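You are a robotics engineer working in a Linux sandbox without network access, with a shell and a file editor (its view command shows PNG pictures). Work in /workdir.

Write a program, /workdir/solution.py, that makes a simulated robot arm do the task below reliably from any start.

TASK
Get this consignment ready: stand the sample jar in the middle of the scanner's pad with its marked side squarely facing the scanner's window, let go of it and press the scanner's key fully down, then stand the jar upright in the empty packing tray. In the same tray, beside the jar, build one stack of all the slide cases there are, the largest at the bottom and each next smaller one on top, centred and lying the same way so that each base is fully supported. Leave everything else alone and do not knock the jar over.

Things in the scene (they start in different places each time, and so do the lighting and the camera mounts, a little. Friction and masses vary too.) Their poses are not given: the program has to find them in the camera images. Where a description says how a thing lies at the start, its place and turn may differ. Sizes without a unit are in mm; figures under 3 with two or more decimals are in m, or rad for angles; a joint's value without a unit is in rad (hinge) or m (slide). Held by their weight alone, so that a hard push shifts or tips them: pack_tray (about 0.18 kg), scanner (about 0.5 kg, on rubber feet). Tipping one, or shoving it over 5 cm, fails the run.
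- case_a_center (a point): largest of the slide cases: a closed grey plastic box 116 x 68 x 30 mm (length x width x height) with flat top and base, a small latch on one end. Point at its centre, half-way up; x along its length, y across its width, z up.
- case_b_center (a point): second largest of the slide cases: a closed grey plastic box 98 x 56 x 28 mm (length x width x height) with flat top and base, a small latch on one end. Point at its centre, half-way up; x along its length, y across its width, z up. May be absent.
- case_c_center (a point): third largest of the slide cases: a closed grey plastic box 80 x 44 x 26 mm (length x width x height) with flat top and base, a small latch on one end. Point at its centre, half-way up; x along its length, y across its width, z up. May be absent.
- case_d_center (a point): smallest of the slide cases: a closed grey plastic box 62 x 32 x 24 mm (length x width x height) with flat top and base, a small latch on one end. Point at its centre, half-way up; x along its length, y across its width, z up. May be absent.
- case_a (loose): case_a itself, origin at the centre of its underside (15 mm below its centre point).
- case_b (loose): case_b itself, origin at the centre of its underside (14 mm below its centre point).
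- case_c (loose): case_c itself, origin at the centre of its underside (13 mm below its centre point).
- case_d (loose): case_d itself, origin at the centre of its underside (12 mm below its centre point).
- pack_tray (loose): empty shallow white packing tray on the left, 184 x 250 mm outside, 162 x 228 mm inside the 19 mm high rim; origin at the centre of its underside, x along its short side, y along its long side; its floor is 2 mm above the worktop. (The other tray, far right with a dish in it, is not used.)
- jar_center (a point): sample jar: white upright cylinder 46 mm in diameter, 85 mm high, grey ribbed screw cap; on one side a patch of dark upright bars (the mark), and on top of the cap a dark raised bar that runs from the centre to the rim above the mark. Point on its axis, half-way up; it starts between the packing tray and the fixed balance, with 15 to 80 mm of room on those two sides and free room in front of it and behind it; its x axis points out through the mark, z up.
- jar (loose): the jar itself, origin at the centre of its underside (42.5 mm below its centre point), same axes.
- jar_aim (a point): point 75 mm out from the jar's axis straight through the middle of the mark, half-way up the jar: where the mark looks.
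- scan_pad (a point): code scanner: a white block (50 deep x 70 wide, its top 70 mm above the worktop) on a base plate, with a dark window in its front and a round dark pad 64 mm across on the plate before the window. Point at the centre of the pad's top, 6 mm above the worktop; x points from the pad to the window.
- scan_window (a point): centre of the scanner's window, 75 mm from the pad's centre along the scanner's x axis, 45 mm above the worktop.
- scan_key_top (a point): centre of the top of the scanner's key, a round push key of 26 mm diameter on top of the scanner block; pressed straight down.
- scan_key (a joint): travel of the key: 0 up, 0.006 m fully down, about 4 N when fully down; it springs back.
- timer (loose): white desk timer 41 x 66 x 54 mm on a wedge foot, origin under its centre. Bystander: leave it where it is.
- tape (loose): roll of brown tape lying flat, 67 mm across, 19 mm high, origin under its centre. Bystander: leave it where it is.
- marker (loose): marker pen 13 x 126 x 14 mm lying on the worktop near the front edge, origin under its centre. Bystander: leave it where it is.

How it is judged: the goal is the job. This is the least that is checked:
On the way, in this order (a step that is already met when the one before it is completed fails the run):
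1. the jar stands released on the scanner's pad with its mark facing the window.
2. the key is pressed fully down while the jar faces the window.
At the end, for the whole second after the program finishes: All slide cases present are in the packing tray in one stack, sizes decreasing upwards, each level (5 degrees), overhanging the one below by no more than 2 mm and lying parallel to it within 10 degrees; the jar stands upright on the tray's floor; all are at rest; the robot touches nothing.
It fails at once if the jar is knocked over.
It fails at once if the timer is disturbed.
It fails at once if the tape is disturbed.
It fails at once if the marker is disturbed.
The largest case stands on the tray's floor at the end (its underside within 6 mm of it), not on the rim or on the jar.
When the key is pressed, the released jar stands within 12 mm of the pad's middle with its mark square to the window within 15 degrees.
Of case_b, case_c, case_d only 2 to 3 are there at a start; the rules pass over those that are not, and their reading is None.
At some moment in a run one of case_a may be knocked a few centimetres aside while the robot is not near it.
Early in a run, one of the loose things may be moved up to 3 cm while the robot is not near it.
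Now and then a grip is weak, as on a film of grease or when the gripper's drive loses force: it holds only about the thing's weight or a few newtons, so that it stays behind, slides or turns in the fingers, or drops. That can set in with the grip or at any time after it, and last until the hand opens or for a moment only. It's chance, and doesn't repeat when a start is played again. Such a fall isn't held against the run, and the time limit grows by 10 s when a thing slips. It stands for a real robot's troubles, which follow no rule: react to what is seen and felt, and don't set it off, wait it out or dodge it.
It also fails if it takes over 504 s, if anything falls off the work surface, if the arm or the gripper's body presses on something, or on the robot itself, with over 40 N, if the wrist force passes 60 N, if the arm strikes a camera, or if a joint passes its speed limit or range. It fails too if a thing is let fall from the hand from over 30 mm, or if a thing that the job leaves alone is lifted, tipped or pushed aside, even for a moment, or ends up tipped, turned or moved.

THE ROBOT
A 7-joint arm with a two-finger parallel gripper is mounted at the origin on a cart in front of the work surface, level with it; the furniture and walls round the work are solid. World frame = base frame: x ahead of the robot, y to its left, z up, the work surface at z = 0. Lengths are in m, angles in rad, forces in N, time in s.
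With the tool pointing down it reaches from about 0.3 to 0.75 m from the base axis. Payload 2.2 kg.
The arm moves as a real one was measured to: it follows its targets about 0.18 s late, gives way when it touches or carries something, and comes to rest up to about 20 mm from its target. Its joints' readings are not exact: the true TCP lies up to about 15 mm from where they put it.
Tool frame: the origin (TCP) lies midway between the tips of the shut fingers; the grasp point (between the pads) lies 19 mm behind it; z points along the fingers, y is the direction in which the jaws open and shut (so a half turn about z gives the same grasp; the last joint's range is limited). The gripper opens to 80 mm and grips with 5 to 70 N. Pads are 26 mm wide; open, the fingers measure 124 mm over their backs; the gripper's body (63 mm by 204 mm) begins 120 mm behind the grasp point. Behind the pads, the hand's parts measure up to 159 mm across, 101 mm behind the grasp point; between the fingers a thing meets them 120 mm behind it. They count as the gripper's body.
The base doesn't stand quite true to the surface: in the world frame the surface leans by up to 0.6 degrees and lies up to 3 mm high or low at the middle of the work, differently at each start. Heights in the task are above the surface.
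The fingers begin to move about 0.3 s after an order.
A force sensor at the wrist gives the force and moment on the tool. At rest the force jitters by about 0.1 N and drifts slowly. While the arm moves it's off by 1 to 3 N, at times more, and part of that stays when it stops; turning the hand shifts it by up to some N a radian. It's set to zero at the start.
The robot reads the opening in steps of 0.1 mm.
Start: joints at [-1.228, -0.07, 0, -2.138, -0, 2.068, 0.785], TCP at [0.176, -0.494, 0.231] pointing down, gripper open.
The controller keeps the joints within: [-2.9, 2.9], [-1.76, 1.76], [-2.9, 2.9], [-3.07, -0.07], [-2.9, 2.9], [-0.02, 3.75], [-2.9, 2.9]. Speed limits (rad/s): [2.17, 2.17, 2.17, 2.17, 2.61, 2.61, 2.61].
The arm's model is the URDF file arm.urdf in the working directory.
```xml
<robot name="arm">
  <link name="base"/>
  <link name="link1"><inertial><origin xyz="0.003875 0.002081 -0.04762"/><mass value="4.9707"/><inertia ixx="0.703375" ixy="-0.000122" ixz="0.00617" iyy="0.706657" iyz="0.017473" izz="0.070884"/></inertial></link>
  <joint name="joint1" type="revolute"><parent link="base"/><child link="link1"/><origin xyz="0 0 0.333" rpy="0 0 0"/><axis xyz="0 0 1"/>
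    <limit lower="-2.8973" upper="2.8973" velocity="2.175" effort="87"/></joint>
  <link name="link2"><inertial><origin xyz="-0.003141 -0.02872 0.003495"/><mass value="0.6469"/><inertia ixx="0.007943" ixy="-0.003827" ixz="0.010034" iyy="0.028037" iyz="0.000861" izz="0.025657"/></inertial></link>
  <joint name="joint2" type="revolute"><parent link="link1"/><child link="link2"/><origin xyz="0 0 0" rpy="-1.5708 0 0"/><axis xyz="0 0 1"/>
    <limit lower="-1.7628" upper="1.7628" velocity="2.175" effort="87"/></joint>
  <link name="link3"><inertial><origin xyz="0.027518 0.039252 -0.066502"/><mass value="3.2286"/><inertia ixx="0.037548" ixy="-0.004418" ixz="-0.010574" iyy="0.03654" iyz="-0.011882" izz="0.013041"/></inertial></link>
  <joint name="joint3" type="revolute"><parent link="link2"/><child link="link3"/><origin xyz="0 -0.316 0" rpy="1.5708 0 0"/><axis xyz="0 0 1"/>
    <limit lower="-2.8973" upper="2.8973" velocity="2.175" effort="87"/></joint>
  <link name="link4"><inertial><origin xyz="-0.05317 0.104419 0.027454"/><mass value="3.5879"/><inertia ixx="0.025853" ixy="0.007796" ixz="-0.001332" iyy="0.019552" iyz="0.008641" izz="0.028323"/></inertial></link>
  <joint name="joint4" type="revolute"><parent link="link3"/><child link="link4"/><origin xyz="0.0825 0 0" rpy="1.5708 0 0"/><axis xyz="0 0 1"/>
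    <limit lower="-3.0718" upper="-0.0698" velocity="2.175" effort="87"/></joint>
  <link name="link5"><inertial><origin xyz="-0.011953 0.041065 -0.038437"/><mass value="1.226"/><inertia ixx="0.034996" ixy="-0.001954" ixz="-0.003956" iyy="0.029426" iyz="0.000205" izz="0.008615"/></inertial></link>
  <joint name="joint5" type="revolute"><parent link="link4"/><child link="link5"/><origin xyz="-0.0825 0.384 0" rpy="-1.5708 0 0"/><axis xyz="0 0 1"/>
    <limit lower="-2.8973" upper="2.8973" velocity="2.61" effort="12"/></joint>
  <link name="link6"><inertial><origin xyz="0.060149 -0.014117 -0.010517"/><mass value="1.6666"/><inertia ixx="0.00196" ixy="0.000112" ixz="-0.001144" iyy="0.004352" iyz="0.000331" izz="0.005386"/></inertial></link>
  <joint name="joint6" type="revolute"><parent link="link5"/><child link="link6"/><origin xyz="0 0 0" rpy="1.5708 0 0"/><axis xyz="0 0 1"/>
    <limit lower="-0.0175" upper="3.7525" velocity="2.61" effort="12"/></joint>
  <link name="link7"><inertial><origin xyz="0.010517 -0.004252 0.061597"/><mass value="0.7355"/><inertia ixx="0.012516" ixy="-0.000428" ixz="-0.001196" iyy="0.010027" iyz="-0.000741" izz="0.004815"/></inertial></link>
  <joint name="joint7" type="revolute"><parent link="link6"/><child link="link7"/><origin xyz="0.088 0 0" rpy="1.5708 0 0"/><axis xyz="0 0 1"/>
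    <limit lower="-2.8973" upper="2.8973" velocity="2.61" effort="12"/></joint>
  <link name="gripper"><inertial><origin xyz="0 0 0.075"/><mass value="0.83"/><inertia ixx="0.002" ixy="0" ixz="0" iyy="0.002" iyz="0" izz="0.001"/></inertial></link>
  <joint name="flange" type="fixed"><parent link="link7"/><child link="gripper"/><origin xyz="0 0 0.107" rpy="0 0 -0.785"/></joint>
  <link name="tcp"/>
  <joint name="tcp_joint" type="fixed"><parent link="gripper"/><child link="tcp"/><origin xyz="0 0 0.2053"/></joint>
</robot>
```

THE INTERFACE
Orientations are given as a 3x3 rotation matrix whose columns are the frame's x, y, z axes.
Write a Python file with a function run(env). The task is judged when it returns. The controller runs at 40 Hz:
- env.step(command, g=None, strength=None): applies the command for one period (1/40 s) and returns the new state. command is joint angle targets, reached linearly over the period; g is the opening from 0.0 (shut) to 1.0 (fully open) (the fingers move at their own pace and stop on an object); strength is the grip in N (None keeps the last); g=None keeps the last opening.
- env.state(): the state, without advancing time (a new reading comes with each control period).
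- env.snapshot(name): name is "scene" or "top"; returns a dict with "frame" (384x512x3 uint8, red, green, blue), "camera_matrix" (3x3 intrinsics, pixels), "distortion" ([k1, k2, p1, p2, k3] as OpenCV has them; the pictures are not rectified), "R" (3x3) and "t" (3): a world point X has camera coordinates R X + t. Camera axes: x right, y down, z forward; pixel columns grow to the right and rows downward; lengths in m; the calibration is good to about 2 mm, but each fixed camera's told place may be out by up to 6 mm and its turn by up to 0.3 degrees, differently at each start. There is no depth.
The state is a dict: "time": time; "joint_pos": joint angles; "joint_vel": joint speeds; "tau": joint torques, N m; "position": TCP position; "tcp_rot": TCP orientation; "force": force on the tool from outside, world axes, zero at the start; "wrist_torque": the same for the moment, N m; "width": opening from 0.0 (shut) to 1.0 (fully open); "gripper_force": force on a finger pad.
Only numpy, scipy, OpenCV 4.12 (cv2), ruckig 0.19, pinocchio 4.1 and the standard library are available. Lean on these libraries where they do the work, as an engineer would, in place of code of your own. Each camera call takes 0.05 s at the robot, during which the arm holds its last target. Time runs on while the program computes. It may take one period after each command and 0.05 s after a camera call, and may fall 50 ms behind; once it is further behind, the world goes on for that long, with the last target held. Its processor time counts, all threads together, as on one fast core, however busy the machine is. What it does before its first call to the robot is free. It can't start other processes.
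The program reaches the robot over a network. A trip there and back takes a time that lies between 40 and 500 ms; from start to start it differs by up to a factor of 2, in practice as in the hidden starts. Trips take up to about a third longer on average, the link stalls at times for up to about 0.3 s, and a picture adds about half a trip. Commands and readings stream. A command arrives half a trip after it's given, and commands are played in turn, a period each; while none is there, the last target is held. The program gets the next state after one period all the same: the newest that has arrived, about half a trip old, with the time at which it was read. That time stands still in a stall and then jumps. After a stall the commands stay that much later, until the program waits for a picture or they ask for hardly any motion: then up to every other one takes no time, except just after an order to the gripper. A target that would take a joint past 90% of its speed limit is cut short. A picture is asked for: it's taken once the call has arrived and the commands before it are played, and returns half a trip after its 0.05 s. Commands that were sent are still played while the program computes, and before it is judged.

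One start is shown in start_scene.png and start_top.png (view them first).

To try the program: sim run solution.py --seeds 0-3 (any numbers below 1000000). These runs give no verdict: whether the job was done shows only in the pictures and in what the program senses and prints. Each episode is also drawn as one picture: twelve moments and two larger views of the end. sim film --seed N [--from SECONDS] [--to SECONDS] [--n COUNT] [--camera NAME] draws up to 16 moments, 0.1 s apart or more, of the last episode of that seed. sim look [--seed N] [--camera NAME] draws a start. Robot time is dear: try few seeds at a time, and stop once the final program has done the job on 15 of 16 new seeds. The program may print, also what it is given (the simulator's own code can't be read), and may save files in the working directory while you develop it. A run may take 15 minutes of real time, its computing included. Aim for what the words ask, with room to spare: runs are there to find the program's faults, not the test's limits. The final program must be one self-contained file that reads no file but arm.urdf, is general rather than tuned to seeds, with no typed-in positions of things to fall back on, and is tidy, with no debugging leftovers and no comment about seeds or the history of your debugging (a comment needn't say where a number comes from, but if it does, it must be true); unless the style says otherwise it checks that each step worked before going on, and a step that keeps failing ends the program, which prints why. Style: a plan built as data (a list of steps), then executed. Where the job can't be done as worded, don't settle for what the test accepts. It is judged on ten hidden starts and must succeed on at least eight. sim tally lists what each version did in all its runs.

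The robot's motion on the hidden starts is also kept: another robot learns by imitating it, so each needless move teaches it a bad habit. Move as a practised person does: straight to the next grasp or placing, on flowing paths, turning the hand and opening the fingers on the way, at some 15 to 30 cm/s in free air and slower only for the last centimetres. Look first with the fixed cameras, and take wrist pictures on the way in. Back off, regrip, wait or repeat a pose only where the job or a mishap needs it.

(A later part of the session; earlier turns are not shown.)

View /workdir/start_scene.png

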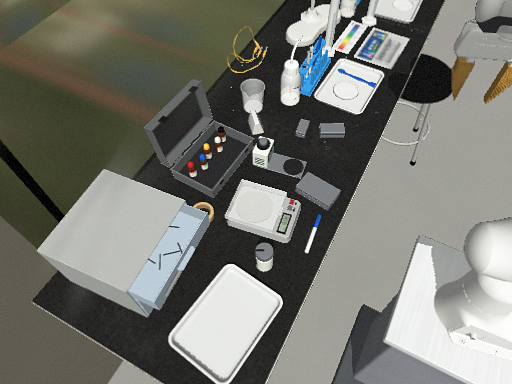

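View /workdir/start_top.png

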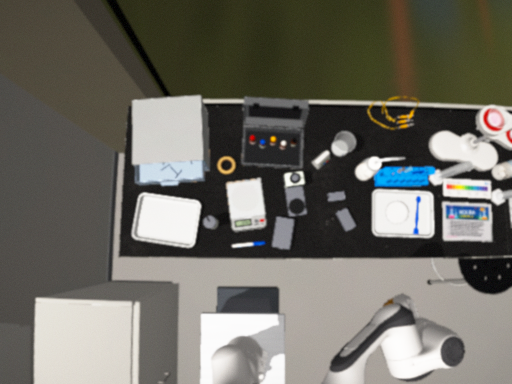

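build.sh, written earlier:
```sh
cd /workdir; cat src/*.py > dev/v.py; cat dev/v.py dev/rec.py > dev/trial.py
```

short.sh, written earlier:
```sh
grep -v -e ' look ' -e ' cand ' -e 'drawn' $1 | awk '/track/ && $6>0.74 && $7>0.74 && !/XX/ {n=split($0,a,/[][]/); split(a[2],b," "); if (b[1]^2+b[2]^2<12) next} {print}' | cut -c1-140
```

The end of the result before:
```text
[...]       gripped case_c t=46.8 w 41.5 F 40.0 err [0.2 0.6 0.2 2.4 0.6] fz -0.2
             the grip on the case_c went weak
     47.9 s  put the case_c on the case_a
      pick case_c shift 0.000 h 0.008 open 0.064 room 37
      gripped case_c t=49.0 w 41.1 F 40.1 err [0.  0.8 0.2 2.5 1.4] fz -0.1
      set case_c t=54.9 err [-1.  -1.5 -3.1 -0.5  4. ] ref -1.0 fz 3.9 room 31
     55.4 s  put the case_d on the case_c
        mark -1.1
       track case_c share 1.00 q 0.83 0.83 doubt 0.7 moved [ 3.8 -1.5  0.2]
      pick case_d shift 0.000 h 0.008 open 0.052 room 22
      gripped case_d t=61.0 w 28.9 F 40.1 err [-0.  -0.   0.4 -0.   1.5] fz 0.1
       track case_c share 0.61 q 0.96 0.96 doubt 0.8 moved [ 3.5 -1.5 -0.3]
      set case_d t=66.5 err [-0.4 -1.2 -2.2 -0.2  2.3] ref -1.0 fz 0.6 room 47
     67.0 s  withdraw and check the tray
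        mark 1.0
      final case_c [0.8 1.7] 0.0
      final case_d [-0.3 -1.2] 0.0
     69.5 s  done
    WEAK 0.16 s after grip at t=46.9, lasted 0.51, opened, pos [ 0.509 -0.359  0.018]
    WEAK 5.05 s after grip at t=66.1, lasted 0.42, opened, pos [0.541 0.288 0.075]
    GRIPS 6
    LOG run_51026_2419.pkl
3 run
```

```bash
cd /workdir; ls -la . src dev logs | head -100; cat build.sh; cat src/1_head.py src/2_shapes.py src/3_vision.py
```

```bash
cd /workdir; cat src/4_bench.py src/5_arm.py
```

```bash
cd /workdir; cat src/6_job.py src/7_plan.py; cat dev/rec.py dev/short.sh
```

```text
.:
total 664
drwxr-xr-x  7 agent agent   4096 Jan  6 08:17 .
drwxr-xr-x 23 root  root    4096 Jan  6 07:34 ..
-rw-r--r--  1 agent agent   3568 Jan  1  1970 arm.urdf
-rw-r--r--  1 agent agent     77 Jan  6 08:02 build.sh
drwxr-xr-x  2 agent agent   4096 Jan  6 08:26 data
drwxr-xr-x  2 agent agent   4096 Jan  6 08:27 dev
drwxr-xr-x  2 agent agent   4096 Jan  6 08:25 logs
drwxr-xr-x  2 agent agent   4096 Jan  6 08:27 pics
drwxr-xr-x  2 agent agent   4096 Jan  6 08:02 src
-rw-r--r--  1 agent agent 347093 Jan  1  1970 start_scene.png
-rw-r--r--  1 agent agent 292127 Jan  1  1970 start_top.png

dev:
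total 296
drwxr-xr-x 2 agent agent  4096 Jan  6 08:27 .
drwxr-xr-x 7 agent agent  4096 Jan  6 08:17 ..
-rw-r--r-- 1 agent agent  3209 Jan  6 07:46 bundle.py
-rw-r--r-- 1 agent agent  1763 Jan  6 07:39 common.py
-rw-r--r-- 1 agent agent   286 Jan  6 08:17 ed.py
-rw-r--r-- 1 agent agent  1256 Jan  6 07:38 ex1.py
-rw-r--r-- 1 agent agent  2586 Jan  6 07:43 ex2.py
-rw-r--r-- 1 agent agent   951 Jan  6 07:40 fit1.py
-rw-r--r-- 1 agent agent  1632 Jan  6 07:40 fit2.py
-rw-r--r-- 1 agent agent   179 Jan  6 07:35 grab.py
-rw-r--r-- 1 agent agent   724 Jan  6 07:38 kin.py
-rw-r--r-- 1 agent agent   876 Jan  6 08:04 pl.py
-rw-r--r-- 1 agent agent  1530 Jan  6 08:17 rec.py
-rw-r--r-- 1 agent agent  2155 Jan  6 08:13 replay.py
-rw-r--r-- 1 agent agent   185 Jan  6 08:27 short.sh
-rw-r--r-- 1 agent agent  2431 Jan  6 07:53 t1.py
-rw-r--r-- 1 agent agent  2089 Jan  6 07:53 t2.py
-rw-r--r-- 1 agent agent   796 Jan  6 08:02 t3.py
-rw-r--r-- 1 agent agent 55343 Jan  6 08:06 touch.py
-rw-r--r-- 1 agent agent  1182 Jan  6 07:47 tri.py
-rw-r--r-- 1 agent agent 79730 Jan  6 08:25 trial.py
-rw-r--r-- 1 agent agent 78200 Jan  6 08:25 v.py
-rw-r--r-- 1 agent agent  2247 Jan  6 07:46 vis0.py

logs:
total 68
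drwxr-xr-x 2 agent agent  4096 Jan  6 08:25 .
drwxr-xr-x 7 agent agent  4096 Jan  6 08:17 ..
-rw-r--r-- 1 agent agent 38548 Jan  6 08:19 r1.txt
-rw-r--r-- 1 agent agent 17989 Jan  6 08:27 r2.txt

src:
total 96
drwxr-xr-x 2 agent agent  4096 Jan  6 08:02 .
drwxr-xr-x 7 agent agent  4096 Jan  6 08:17 ..
-rw-r--r-- 1 agent agent  2348 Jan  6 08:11 1_head.py
-rw-r--r-- 1 agent agent  6801 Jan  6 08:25 2_shapes.py
-rw-r--r-- 1 agent agent 18170 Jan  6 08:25 3_vision.py
-rw-r--r-- 1 agent agent 13644 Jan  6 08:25 4_bench.py
-rw-r--r-- 1 agent agent  6488 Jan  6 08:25 5_arm.py
-rw-r--r-- 1 agent agent 24002 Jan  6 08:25 6_job.py
-rw-r--r-- 1 agent agent  6747 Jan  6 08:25 7_plan.py
cd /workdir; cat src/*.py > dev/v.py; cat dev/v.py dev/rec.py > dev/trial.py
"""Scan the sample jar, pack it, and stack the slide cases beside it.

The parts, in order: the shapes of the things and of the arm; Vision, which fits
their outlines to the pictures and so also calibrates joints, cameras and worktop;
Arm, which plays smooth paths on the soft servo; Job, the skills; and the plan.
Lengths are in m, angles in rad, forces in N.
"""
from collections import Counter
from copy import copy
from dataclasses import dataclass, replace
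from functools import cached_property
from itertools import product

import cv2
import numpy as np
import pinocchio as pin
import ruckig
from scipy.linalg import block_diag
from scipy.spatial import cKDTree

cv2.setNumThreads(1)

MODEL = pin.buildModelFromUrdf("arm.urdf")
DATA = MODEL.createData()
PERIOD = 1 / 40
FULL_OPENING = 0.080


class StepFailed(Exception):
    """A step did not work; the message says why."""


# ---------------------------------------------------------------- geometry

def wrap(angle, period=2 * np.pi):
    return (angle + period / 2) % period - period / 2


def turned(xy, yaw):
    c, s = np.cos(yaw), np.sin(yaw)
    return np.asarray(xy) @ np.array([[c, s], [-s, c]])


def carried(frame, points):
    """Points given in an SE3 frame, in the world."""
    return points @ frame.rotation.T + frame.translation


def link_frame(q, link="tcp"):
    pin.framesForwardKinematics(MODEL, DATA, q)
    return DATA.oMf[MODEL.getFrameId(link)].copy()


def jacobian(q, link="tcp"):
    return pin.computeFrameJacobian(MODEL, DATA, q, MODEL.getFrameId(link),
                                    pin.LOCAL_WORLD_ALIGNED).copy()


def box(xs, ys, zs):
    return np.array(list(product(xs, ys, zs)), float)


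def disc(radius, zs, centre=(0, 0), count=24):
    a = np.linspace(0, 2 * np.pi, count, endpoint=False)
    ring = np.c_[np.cos(a), np.sin(a)] * radius + centre
    return np.vstack([np.c_[ring, np.full(count, z)] for z in zs])


def rounded(xs, ys, zs, radius):
    corners = product((xs[0] + radius, xs[1] - radius), (ys[0] + radius, ys[1] - radius))
    return np.vstack([disc(radius, zs, corner, 16) for corner in corners])


def rod(start, end, radius):
    ball = np.array([d for d in product((-1, 0, 1), repeat=3) if any(d)], float)
    ball *= radius / np.linalg.norm(ball, axis=1, keepdims=True)
    return np.vstack([ball + start, ball + end])


# ---------------------------------------------------------------- shapes

@dataclass
class Outline:
    """A convex set of points whose hull shows as an edge in a picture."""
    points: np.ndarray
    sign: int                       # +1: brighter inside, -1: darker inside, 0: either
    channel: str = "grey"
    keep: object = None             # which points of the edge to use
    wall: bool = None               # use it only where a wall shows below it, or only where none does
    shadow: float = 0.0             # pixels by which a cast shadow may move it


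@dataclass(eq=False)
class Thing:
    """Something on the bench. Its frame has its origin on its underside."""
    name: str
    solids: list                    # convex point sets
    outlines: list                  # as it looks on the dark worktop
    turns: np.ndarray               # the yaws to try when searching for it
    pose: np.ndarray = None         # x, y, yaw
    level: float = 0.0              # height of its underside above the worktop
    base: "Thing" = None            # what it stands on, if not the worktop
    stacked: bool = False           # a case whose place in the tray is already well known
    lost: bool = False              # it is not where it was last known to be

    @cached_property
    def size(self):
        return np.ptp(np.vstack(self.solids), axis=0)

    @property
    def top(self):
        return self.level + self.size[2]

    def at(self, xy):
        """A point of its own frame in the world."""
        return self.pose[:2] + turned(xy, self.pose[2])

    def local(self, xy):
        """A point of the world in its own frame."""
        return turned(xy - self.pose[:2], -self.pose[2])

    def outlines_on(self, base):
        """How it looks on that base: against a light one it is the darker of the two."""
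        if base is None or base.name == "scanner":
            return self.outlines
        body, lid = self.outlines[:2]
        foot = replace(body, sign=-1, keep=lambda p: p[:, 2] < self.size[2] - 0.002, shadow=1.0)
        return [replace(lid, sign=0, wall=False), replace(lid, wall=True), foot]

    def tumbled(self, rotation):
        """A stand-in for it after a fall that has turned it so, against any background."""
        body = self.solids[0] @ rotation.T
        body -= (*(body.max(0) + body.min(0))[:2] / 2, body[:, 2].min())
        lid = body[body[:, 2] > body[:, 2].max() - 1e-6]
        outlines = [Outline(body, 0, shadow=0.3)] + [Outline(lid, 0)] * (len(lid) > 2)
        return Thing(self.name, [body], outlines, degrees(90, 7.5))


CASE_SIZES = {"case_a": (0.116, 0.068, 0.030), "case_b": (0.098, 0.056, 0.028),
              "case_c": (0.080, 0.044, 0.026), "case_d": (0.062, 0.032, 0.024)}
JAR_RADIUS, JAR_HEIGHT = 0.023, 0.085
PAD_LEVEL, KEY_OFFSET, KEY_TOP, KEY_TRAVEL = 0.006, (0.100, 0), 0.093, 0.006
TRAY_FLOOR, TRAY_INSIDE = 0.002, np.array([0.162, 0.228])


def degrees(limit, step):
    return np.radians(np.arange(-limit, limit + 0.1, step))


def make_case(name):
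    length, width, height = CASE_SIZES[name]
    xs, ys = (-length / 2, length / 2), (-width / 2, width / 2)
    body, lid = box(xs, ys, (0, height)), box(xs, ys, [height])
    return Thing(name, [body], [Outline(body, +1), Outline(lid, +1)], degrees(90, 0.75 / length))


def make_jar():
    body, cap = disc(JAR_RADIUS, (0, JAR_HEIGHT - 0.001)), disc(JAR_RADIUS, [JAR_HEIGHT - 0.001])
    return Thing("jar", [disc(JAR_RADIUS, (0, JAR_HEIGHT))], [Outline(body, +1), Outline(cap, +1)],
                 np.zeros(1))


def make_scanner():
    plate = box((-0.0365, 0.125), (-0.036, 0.036), (0, 0.005))
    block = box((0.075, 0.125), (-0.035, 0.035), (0, 0.070))
    return Thing("scanner", [plate, block, disc(0.019, (0.070, KEY_TOP), KEY_OFFSET)], [
        Outline(disc(0.032, [PAD_LEVEL]), -1),
        Outline(plate[1::2], +1, keep=lambda p: p[:, 0] < 0.060),
        Outline(block[1::2], +1),
        Outline(disc(0.012, [KEY_TOP - 0.002], KEY_OFFSET), +1)], degrees(60, 6))


def make_tray():
    rim = rounded((-0.0928, 0.0928), (-0.126, 0.126), [0.0173], 0.027)
    walls = [box(sorted(side * np.array([0.081, 0.092])), (-0.125, 0.125), (0, 0.019)) for side in (-1, 1)]
    walls += [box((-0.092, 0.092), sorted(side * np.array([0.114, 0.125])), (0, 0.019)) for side in (-1, 1)]
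    return Thing("tray", walls, [Outline(rim, +1)], degrees(28, 4))


def make_balance():
    body = box((-0.093, 0.093), (-0.066, 0.066), (0, 0.048))
    return Thing("balance", [body], [Outline(body[1::2], +1)], degrees(24, 4))


def make_drawers():
    """The drawer unit; its origin is under the front edge of the open drawer."""
    top = box((0, 0.30), (-0.122, 0.122), [0.190])
    handle = box((-0.020, 0), (-0.040, 0.040), (0.158, 0.182))
    return Thing("drawers", [box((0, 0.30), (-0.126, 0.126), (0, 0.195)), handle],
                 [Outline(top, +1, keep=lambda p: p[:, 0] < 0.20)], degrees(12, 1.5))


# A finger is a wedge with a flat inner face: its thickness against the distance from its tip.
FINGER_RISE = np.array([0, 0.010, 0.020, 0.040, 0.060, 0.075, 0.120])
FINGER_THICKNESS = np.array([0.002, 0.0078, 0.0132, 0.0225, 0.0293, 0.0332, 0.0395])
FINGER_HALF_WIDTH = 0.0129
HAND_BODY = box((-0.033, 0.033), (-0.104, 0.104), (-0.210, -0.139))
ARM_SOLIDS = [
    ("tcp", HAND_BODY),
    ("tcp", box((-0.025, 0.025), (-0.090, 0.090), (-0.255, -0.205))),
    ("tcp", rod((0, 0, -0.240), (0, 0, -0.345), 0.052)),
    ("link6", rod((0, 0, -0.005), (0.060, 0.020, 0), 0.056)),
    ("link5", rod((0, 0, 0), (0, 0.080, 0), 0.058)),
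    ("link5", rod((0, 0.085, 0), (0, 0.050, -0.200), 0.046)),
    ("link5", rod((0, 0.010, -0.200), (0, 0, -0.380), 0.066)),
    ("link4", rod((0, 0, -0.060), (0, 0, 0.060), 0.070)),
    ("link3", rod((0, 0, -0.300), (0.030, 0, -0.030), 0.072))]
# The dark, slanted disc on top of the wrist, in the frame of link 6.
WRIST_CAP = disc(1, [0], count=32) @ np.array([[0.0337, -0.0070, 0], [0, 0.0006, -0.0329], [0, 0, 0]]) \
    + (0.0881, 0.0729, 0.0006)


def finger(side, opening):
    """One finger, in the tool frame."""
    profile = [(0, 0), (0, FINGER_RISE[-1]), *zip(FINGER_THICKNESS, FINGER_RISE)]
    return np.array([(x, side * (opening / 2 + y), -z) for y, z in profile
                     for x in (-FINGER_HALF_WIDTH, FINGER_HALF_WIDTH)])


def hand_points(opening):
    """Points on the outside of the hand, in a frame at the TCP with z up."""
    rise = np.r_[0:0.120:0.012]
    back = opening / 2 + np.interp(rise, FINGER_RISE, FINGER_THICKNESS)
    fingers = [(x, side * y, z) for side in (-1, 1) for x in (-FINGER_HALF_WIDTH, 0, FINGER_HALF_WIDTH)
               for y, z in [(opening / 2, 0), *zip(back, rise)]]
    return np.vstack([(0, 0, 0), fingers, box((-0.032, 0.032), np.linspace(-0.102, 0.102, 9), [0.139])])


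# ---------------------------------------------------------------- vision

# The calibration: joint offsets; each camera's place, turn and focal length; the worktop's
# height and lean; and a small shift of the hand that the rest does not explain.
JOINTS, WORKTOP, SLACK = slice(0, 7), slice(21, 24), slice(24, 27)
CAMERA = {"scene": slice(7, 14), "top": slice(14, 21)}
CALIBRATION_SIGMA = np.r_[[0.008] * 7, ([0.0035] * 3 + [0.003] * 3 + [0.003]) * 2,
                          0.002, 0.005, 0.005, [0.0007] * 3]
EDGE_SIGMA, OUTLINE_SIGMA = 0.35, np.array([0.35, 0.15, 0.15])          # pixels: a point; swell, shift
WALL_SHOWS = {"scene": 1.5, "top": 3.0}                                 # from this many pixels
BLOOM = {"scene": 0.0, "top": 0.3}                                      # pixels that light areas spread
EDGE_CONTRAST = 3.0                                                     # grey levels a pixel
BENCH_X, BENCH_Y = (0.30, 0.76), (-0.60, 0.60)                          # what the arm can reach


class Picture:
    """A snapshot, with the arm's readings at that moment."""

    def __init__(self, camera, shot, state):
        self.camera = camera
        self.q, self.opening = state["joint_pos"], state["width"] * FULL_OPENING
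        self.matrix, self.distortion = np.array(shot["camera_matrix"]), shot["distortion"]
        self.rotation = np.array(shot["R"])
        self.centre = -self.rotation.T @ shot["t"]
        self.rgb = cv2.GaussianBlur(shot["frame"].astype(np.float32), (5, 5), 0.6)
        self.grey = cv2.cvtColor(self.rgb, cv2.COLOR_RGB2GRAY)
        channels = {"grey": self.grey, "warm": self.rgb[..., 0] - self.rgb[..., 2]}
        self.gradient = {name: cv2.merge([cv2.Scharr(c, -1, 1, 0, scale=1 / 32),
                                          cv2.Scharr(c, -1, 0, 1, scale=1 / 32)])
                         for name, c in channels.items()}

    @cached_property
    def edge_field(self):
        """The grey gradient, scaled so that faint and strong edges count nearly alike."""
        gx, gy = cv2.split(self.gradient["grey"])
        scale = cv2.dilate(cv2.magnitude(gx, gy), np.ones((3, 3))) + 2 * EDGE_CONTRAST
        return cv2.merge([gx / scale, gy / scale])

    def with_edges_only_in(self, mask):
        other = copy(self)
        other.gradient = {"grey": self.gradient["grey"] * (mask > 0)[..., None]}
        other.edge_field = self.edge_field * (mask > 0)[..., None]
        return other

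    def without_edges_of(self, earlier):
        """This picture with only the edges that are new since an earlier one."""
        now, then = doubled(self.gradient["grey"]), doubled(earlier.gradient["grey"])
        return self.with_edges_only_in((now * then).sum(2) < 0.3 * (now * now).sum(2))

    def project(self, points, calibration):
        error = calibration[CAMERA[self.camera]]
        p = (points - self.centre - error[:3]) @ (pin.exp3(error[3:6]) @ self.rotation).T
        u = p[:, :2] / p[:, 2:]
        r2 = (u * u).sum(1, keepdims=True)
        k1, k2, _, _, k3 = self.distortion
        u *= (1 + r2 * (k1 + r2 * (k2 + r2 * k3))) * (1 + error[6])
        return u * self.matrix.diagonal()[:2] + self.matrix[:2, 2]

    def unproject(self, pixels, z, calibration):
        """Where the rays through the pixels meet the height z."""
        error = calibration[CAMERA[self.camera]]
        u = cv2.undistortPoints(np.array(pixels, float).reshape(-1, 1, 2), self.matrix,
                                np.array(self.distortion))[:, 0] / (1 + error[6])
        rays = np.c_[u, np.ones(len(u))] @ pin.exp3(error[3:6]) @ self.rotation
        centre = self.centre + error[:3]
        return centre[:2] + rays[:, :2] * (z - centre[2]) / rays[:, 2:]


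def sample(image, pixels):
    return cv2.remap(image, np.array(pixels, np.float32, ndmin=3), None, cv2.INTER_LINEAR)


@dataclass
class Edge:
    """Points along an outline as one picture shows it."""
    points: np.ndarray              # in the body's frame
    pixels: np.ndarray
    normals: np.ndarray             # outward, in the picture

    def only(self, which):
        return Edge(self.points[which], self.pixels[which], self.normals[which])


def trace(outline, pixels, spacing=2.0):
    """Evenly spaced points round the hull of an outline whose points project to `pixels`."""
    corners = cv2.convexHull(pixels.astype(np.float32), returnPoints=False)[:, 0]
    corners = np.r_[corners, corners[0]]
    sides = np.diff(pixels[corners], axis=0)
    lengths = np.linalg.norm(sides, axis=1)
    ends = np.cumsum(lengths)
    along = np.arange(spacing / 2, ends[-1], spacing)
    k = np.searchsorted(ends, along)
    share = (1 - (ends[k] - along) / lengths[k])[:, None]
    a, b = corners[k], corners[k + 1]
    edge = Edge(outline.points[a] * (1 - share) + outline.points[b] * share,
                pixels[a] + sides[k] * share, sides[k, ::-1] * (1, -1) / lengths[k, None])
    return edge.only(outline.keep(edge.points)) if outline.keep else edge


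def contrast(picture, outline, pixels, normals):
    """How steeply the picture changes across an outline, the way it should."""
    slope = (sample(picture.gradient[outline.channel], pixels) * normals).sum(2)
    return -outline.sign * slope if outline.sign else abs(slope)


def doubled(vectors):
    """Vectors with their angle doubled, so that opposite ones become the same."""
    x, y = np.moveaxis(vectors, -1, 0)
    return np.stack([x * x - y * y, 2 * x * y], -1) / (np.hypot(x, y)[..., None] + 1e-6)


def edge_offsets(picture, outline, edge, reach):
    """How far along each normal the picture's edge lies; NaN where there is none."""
    steps = np.arange(-reach, reach + 0.01, 0.25)
    spots = edge.pixels[:, None] + steps[:, None] * edge.normals[:, None]
    slope = contrast(picture, outline, spots, edge.normals[:, None])
    best, peak = slope.argmax(1), slope.max(1)
    weight = np.maximum(slope - 0.7 * peak[:, None], 1e-9) * (abs(steps - steps[best, None]) <= 1)
    found = (best > 0) & (best < len(steps) - 1) & (peak > EDGE_CONTRAST)
    return np.where(found, weight @ steps / weight.sum(1), np.nan)


@dataclass
class Sighting:
    """An outline to be fitted in one picture."""
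    picture: Picture
    outline: Outline
    frame: object                   # (calibration, pose) -> the outline's frame in the world
    clear: np.ndarray               # mask of the pixels where nothing hides it

    def pixels(self, points, calibration, pose):
        return self.picture.project(carried(self.frame(calibration, pose), points), calibration)

    def whole_edge(self, calibration, pose):
        edge = trace(self.outline, self.pixels(self.outline.points, calibration, pose))
        if self.outline.wall is None:
            return edge
        foot = self.pixels(edge.points * (1, 1, 0), calibration, pose)
        wall = ((foot - edge.pixels) * edge.normals).sum(1)
        return edge.only(wall > WALL_SHOWS[self.picture.camera] if self.outline.wall else wall < 0.7)

    def edge(self, calibration, pose):
        edge = self.whole_edge(calibration, pose)
        return edge.only(sample(self.clear, edge.pixels)[0] > 250) if len(edge.pixels) else edge


@dataclass
class Fit:
    pose: np.ndarray
    calibration: np.ndarray
    covariance: np.ndarray
    doubt: np.ndarray               # standard deviation of the pose, given the calibration
    quality: float                  # the share of the outlines in view that lies on edges


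class Vision:
    """Finds things and the hand in pictures, and keeps the calibration that they imply."""

    def __init__(self):
        self.calibration = np.zeros(len(CALIBRATION_SIGMA))
        self.covariance = np.diag(CALIBRATION_SIGMA ** 2)

    def worktop(self, xy, calibration=None):
        """The worktop's z at a place."""
        height, *lean = (self.calibration if calibration is None else calibration)[WORKTOP]
        return height + lean[0] * (xy[0] - np.mean(BENCH_X)) + lean[1] * xy[1]

    def resting_frame(self, pose, level, calibration=None):
        """The frame of a pose (x, y, yaw), or of a fallen thing's (x, y, yaw, rise, roll, pitch)."""
        x, y, yaw, rise, roll, pitch = (*pose, 0, 0, 0)[:6]
        z = self.worktop(pose, calibration) + level + rise
        return pin.SE3(pin.rpy.rpyToMatrix(roll, pitch, yaw), np.array([x, y, z]))

    def arm_frame(self, q, link="tcp", calibration=None):
        calibration = self.calibration if calibration is None else calibration
        frame = link_frame(q + calibration[JOINTS], link)
        frame.translation += calibration[SLACK]
        return frame

    def solids(self, thing):
        frame = self.resting_frame(thing.pose, thing.level)
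        return [carried(frame, solid) for solid in thing.solids]

    def arm_solids(self, picture, sides=(-1, 1)):
        parts = ARM_SOLIDS + [("tcp", finger(side, picture.opening)) for side in sides]
        return [carried(self.arm_frame(picture.q, link), solid) for link, solid in parts]

    def clear_of(self, picture, solids, margin=2):
        """Mask of the pixels that these solids do not cover."""
        clear = np.full(picture.grey.shape, 255, np.uint8)
        for solid in solids:
            pixels = picture.project(solid, self.calibration).clip(-2000, 2000)
            hull = cv2.convexHull(pixels.round().astype(np.int32))
            cv2.fillConvexPoly(clear, hull, 0)
        return cv2.erode(clear, np.ones((2 * margin + 1,) * 2), borderValue=0)

    def adopt(self, fit):
        self.calibration, self.covariance = fit.calibration, fit.covariance

    def fit(self, sightings, pose, pose_sigma, shifts=None):
        """Robust least squares over the calibration and one pose, from edges near the outlines.

        Each outline may also be a little swollen and shifted in its picture, as light and
        blur make it. `shifts` says, for each picture, where to look for the edges at first.
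        """
        n, count = len(self.calibration), len(self.calibration) + len(pose)
        prior = np.r_[self.calibration, pose, np.zeros(3 * len(sightings))]
        loose = np.concatenate([pose_sigma, *(OUTLINE_SIGMA + s.outline.shadow for s in sightings)])
        information = block_diag(np.linalg.inv(self.covariance), np.diag(loose ** -2.0))
        x = prior.copy()
        for reach in (2.5, 1.75):
            rows, misses, allowed, in_view = [np.zeros((0, len(x)))], [np.zeros(0)], [], 0
            for i, s in enumerate(sightings):
                edge = s.edge(x[:n], x[n:count])
                if len(edge.pixels) < 3:
                    continue
                shift = shifts[s.picture] if shifts else np.zeros(2)
                shifted = Edge(edge.points, edge.pixels + shift, edge.normals)
                miss = edge_offsets(s.picture, s.outline, shifted, reach + s.outline.shadow)
                miss += edge.normals @ shift - s.outline.sign * BLOOM[s.picture.camera]
                in_view += len(miss)
                edge, miss = edge.only(np.isfinite(miss)), miss[np.isfinite(miss)]
                row = np.zeros((len(miss), len(x)))
                row[:, :count] = self._slopes(s, edge, x[:n], x[n:count])
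                row[:, count + 3 * i:count + 3 * i + 3] = np.c_[np.ones(len(miss)), edge.normals]
                rows.append(row)
                allowed += [0.9 + s.outline.shadow] * len(miss)
                misses.append(miss + row[:, :count] @ (x - prior)[:count])
            rows, misses, shifts = np.vstack(rows), np.concatenate(misses), None
            weight = np.ones(len(misses))
            for scale in (1.5, 1.0, 0.6, 0.5, 0.5):
                normal = information + rows.T * weight @ rows / EDGE_SIGMA ** 2
                step = np.linalg.solve(normal, rows.T * weight @ misses / EDGE_SIGMA ** 2)
                weight = 1 / (1 + ((misses - rows @ step) / scale) ** 2) ** 2
            x = prior + step
        left = misses - rows[:, :count] @ step[:count]
        doubt = np.sqrt(np.linalg.inv(normal[n:, n:]).diagonal()[:len(pose)])
        return Fit(x[n:count], x[:n], np.linalg.inv(normal)[:n, :n], doubt,
                   (abs(left) < allowed).sum() / max(in_view, 1))

    @staticmethod
    def _slopes(sighting, edge, calibration, pose, step=1e-5):
        """How the edge points move along their normals with the calibration and the pose."""
        x, n = np.r_[calibration, pose], len(calibration)
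        slopes = np.zeros((len(edge.points), len(x)))
        start = sighting.pixels(edge.points, calibration, pose)
        for j in np.r_[JOINTS, CAMERA[sighting.picture.camera], WORKTOP, SLACK, n:len(x)]:
            y = x.copy()
            y[j] += step
            moved = sighting.pixels(edge.points, y[:n], y[n:]) - start
            slopes[:, j] = (moved * edge.normals).sum(1) / step
        return slopes

    def best_shift(self, sightings, pose, reach):
        """The shift in one picture, up to `reach` pixels, that best lays outlines on edges."""
        shifts = np.array(list(product(range(-reach, reach + 1), repeat=2)), float)
        score = -0.5 * (shifts ** 2).sum(1) / reach ** 2
        for s in sightings:
            edge = s.edge(self.calibration, pose)
            if len(edge.pixels):
                slope = contrast(s.picture, s.outline, edge.pixels + shifts[:, None], edge.normals)
                score += np.tanh(slope / 20).sum(1)
        return shifts[score.argmax()]

    def fit_from_afar(self, sightings, pose, pose_sigma, reach):
        shifts = {p: self.best_shift([s for s in sightings if s.picture is p], pose, reach)
                  for p in {s.picture for s in sightings}}
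        return self.fit(sightings, pose, pose_sigma, shifts)

    def search(self, sightings, centre, half_size, yaws, count=1):
        """The best matches (score, pose) of outlines in one picture, within a window."""
        picture, clear = sightings[0].picture, sightings[0].clear
        frame = sightings[0].frame(self.calibration, np.r_[centre, 0])
        z = frame.translation[2] + sightings[0].outline.points[:, 2].max()
        window = picture.project(box(*np.c_[centre - half_size, centre + half_size], [z]), self.calibration)
        middle = picture.project(np.r_[centre, z][None], self.calibration)[0]
        low, high = np.floor(window.min(0) - middle).astype(int), np.ceil(window.max(0) - middle).astype(int)
        field_ = cv2.bitwise_and(picture.edge_field, picture.edge_field, mask=clear)
        either_sign = any(s.outline.sign == 0 for s in sightings)
        field_ = doubled(field_) if either_sign else field_
        scores = []
        for yaw in yaws:
            edges = [s.whole_edge(self.calibration, np.r_[centre, yaw]) for s in sightings]
            cells = np.vstack([e.pixels for e in edges]).round().astype(int)
            slopes = np.vstack([doubled(e.normals) if either_sign else -s.outline.sign * e.normals
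                                for s, e in zip(sightings, edges)])
            corner = cells.min(0)
            template = np.zeros((*(np.ptp(cells, axis=0)[::-1] + 1), 2), np.float32)
            np.add.at(template, tuple((cells - corner).T[::-1]), slopes / len(cells))
            crop = cv2.warpAffine(field_, np.c_[np.eye(2), -corner - low],
                                  tuple(high - low + template.shape[1::-1]), flags=cv2.INTER_NEAREST)
            scores.append(cv2.matchTemplate(crop, template, cv2.TM_CCORR))
        best, which = np.max(scores, 0), np.argmax(scores, 0)
        matches = []
        for _ in range(count):
            _, score, _, (u, v) = cv2.minMaxLoc(best)
            xy = picture.unproject(middle + low + (u, v), z, self.calibration)[0]
            matches.append((score, np.r_[xy, yaws[which[v, u]]]))
            cv2.circle(best, (u, v), 6, -1, -1)
        return matches

    def see_hand(self, pictures, reach, held=()):
        """Calibrate on the fingers and the wrist's cap."""
        self.calibration[SLACK] = 0
        self.covariance[SLACK, :] = self.covariance[:, SLACK] = 0
        self.covariance[SLACK, SLACK] = np.diag(CALIBRATION_SIGMA[SLACK] ** 2)
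        sightings = []
        for p in pictures:
            on = lambda link, q=p.q: lambda calibration, _: self.arm_frame(q, link, calibration)
            sightings.append(Sighting(p, Outline(WRIST_CAP, -1), on("link6"), self.clear_of(p, [])))
            for side in (-1, 1) if p.camera == "scene" else ():
                tip = Outline(finger(side, p.opening), +1, "warm", lambda points: points[:, 2] > -0.072)
                clear = self.clear_of(p, self.arm_solids(p, [-side]) + list(held), 1)
                sightings.append(Sighting(p, tip, on("tcp"), clear))
        fit = self.fit_from_afar(sightings, np.zeros(0), np.zeros(0), reach)
        if fit.quality > 0.5:
            self.adopt(fit)
        return fit.quality

    def sightings(self, picture, thing, clear):
        level = thing.level
        frame = lambda calibration, pose: self.resting_frame(pose, level, calibration)
        return [Sighting(picture, outline, frame, clear) for outline in thing.outlines_on(thing.base)]

    def mark_direction(self, jar, views):
        """The yaw of the dark bar on the jar's cap, or None if no (picture, mask) view shows it."""
        yaws, radii = np.radians(np.arange(0, 360, 3)), np.linspace(0.007, 0.019, 7)
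        rays = np.c_[np.cos(yaws), np.sin(yaws), np.zeros(len(yaws))]
        points = (rays[:, None] * radii[:, None] + (0, 0, JAR_HEIGHT)).reshape(-1, 3)
        points = carried(self.resting_frame(np.r_[jar.pose[:2], 0], jar.level), points)
        direction = np.zeros(3)
        for picture, clear in views:
            pixels = picture.project(points, self.calibration).reshape(len(yaws), -1, 2)
            grey, seen = sample(picture.grey, pixels).mean(1), sample(clear, pixels).min(1) > 250
            if seen.mean() > 0.5:
                dark = (1 - grey / np.median(grey[seen])) * seen
                near = abs(wrap(yaws - yaws[dark.argmax()])) < 0.45
                if dark.max() > 0.2 and seen[near].all():
                    direction += np.maximum(dark - dark.max() / 2, 0) * near @ rays
        return np.arctan2(direction[1], direction[0]) if direction.any() else None
```

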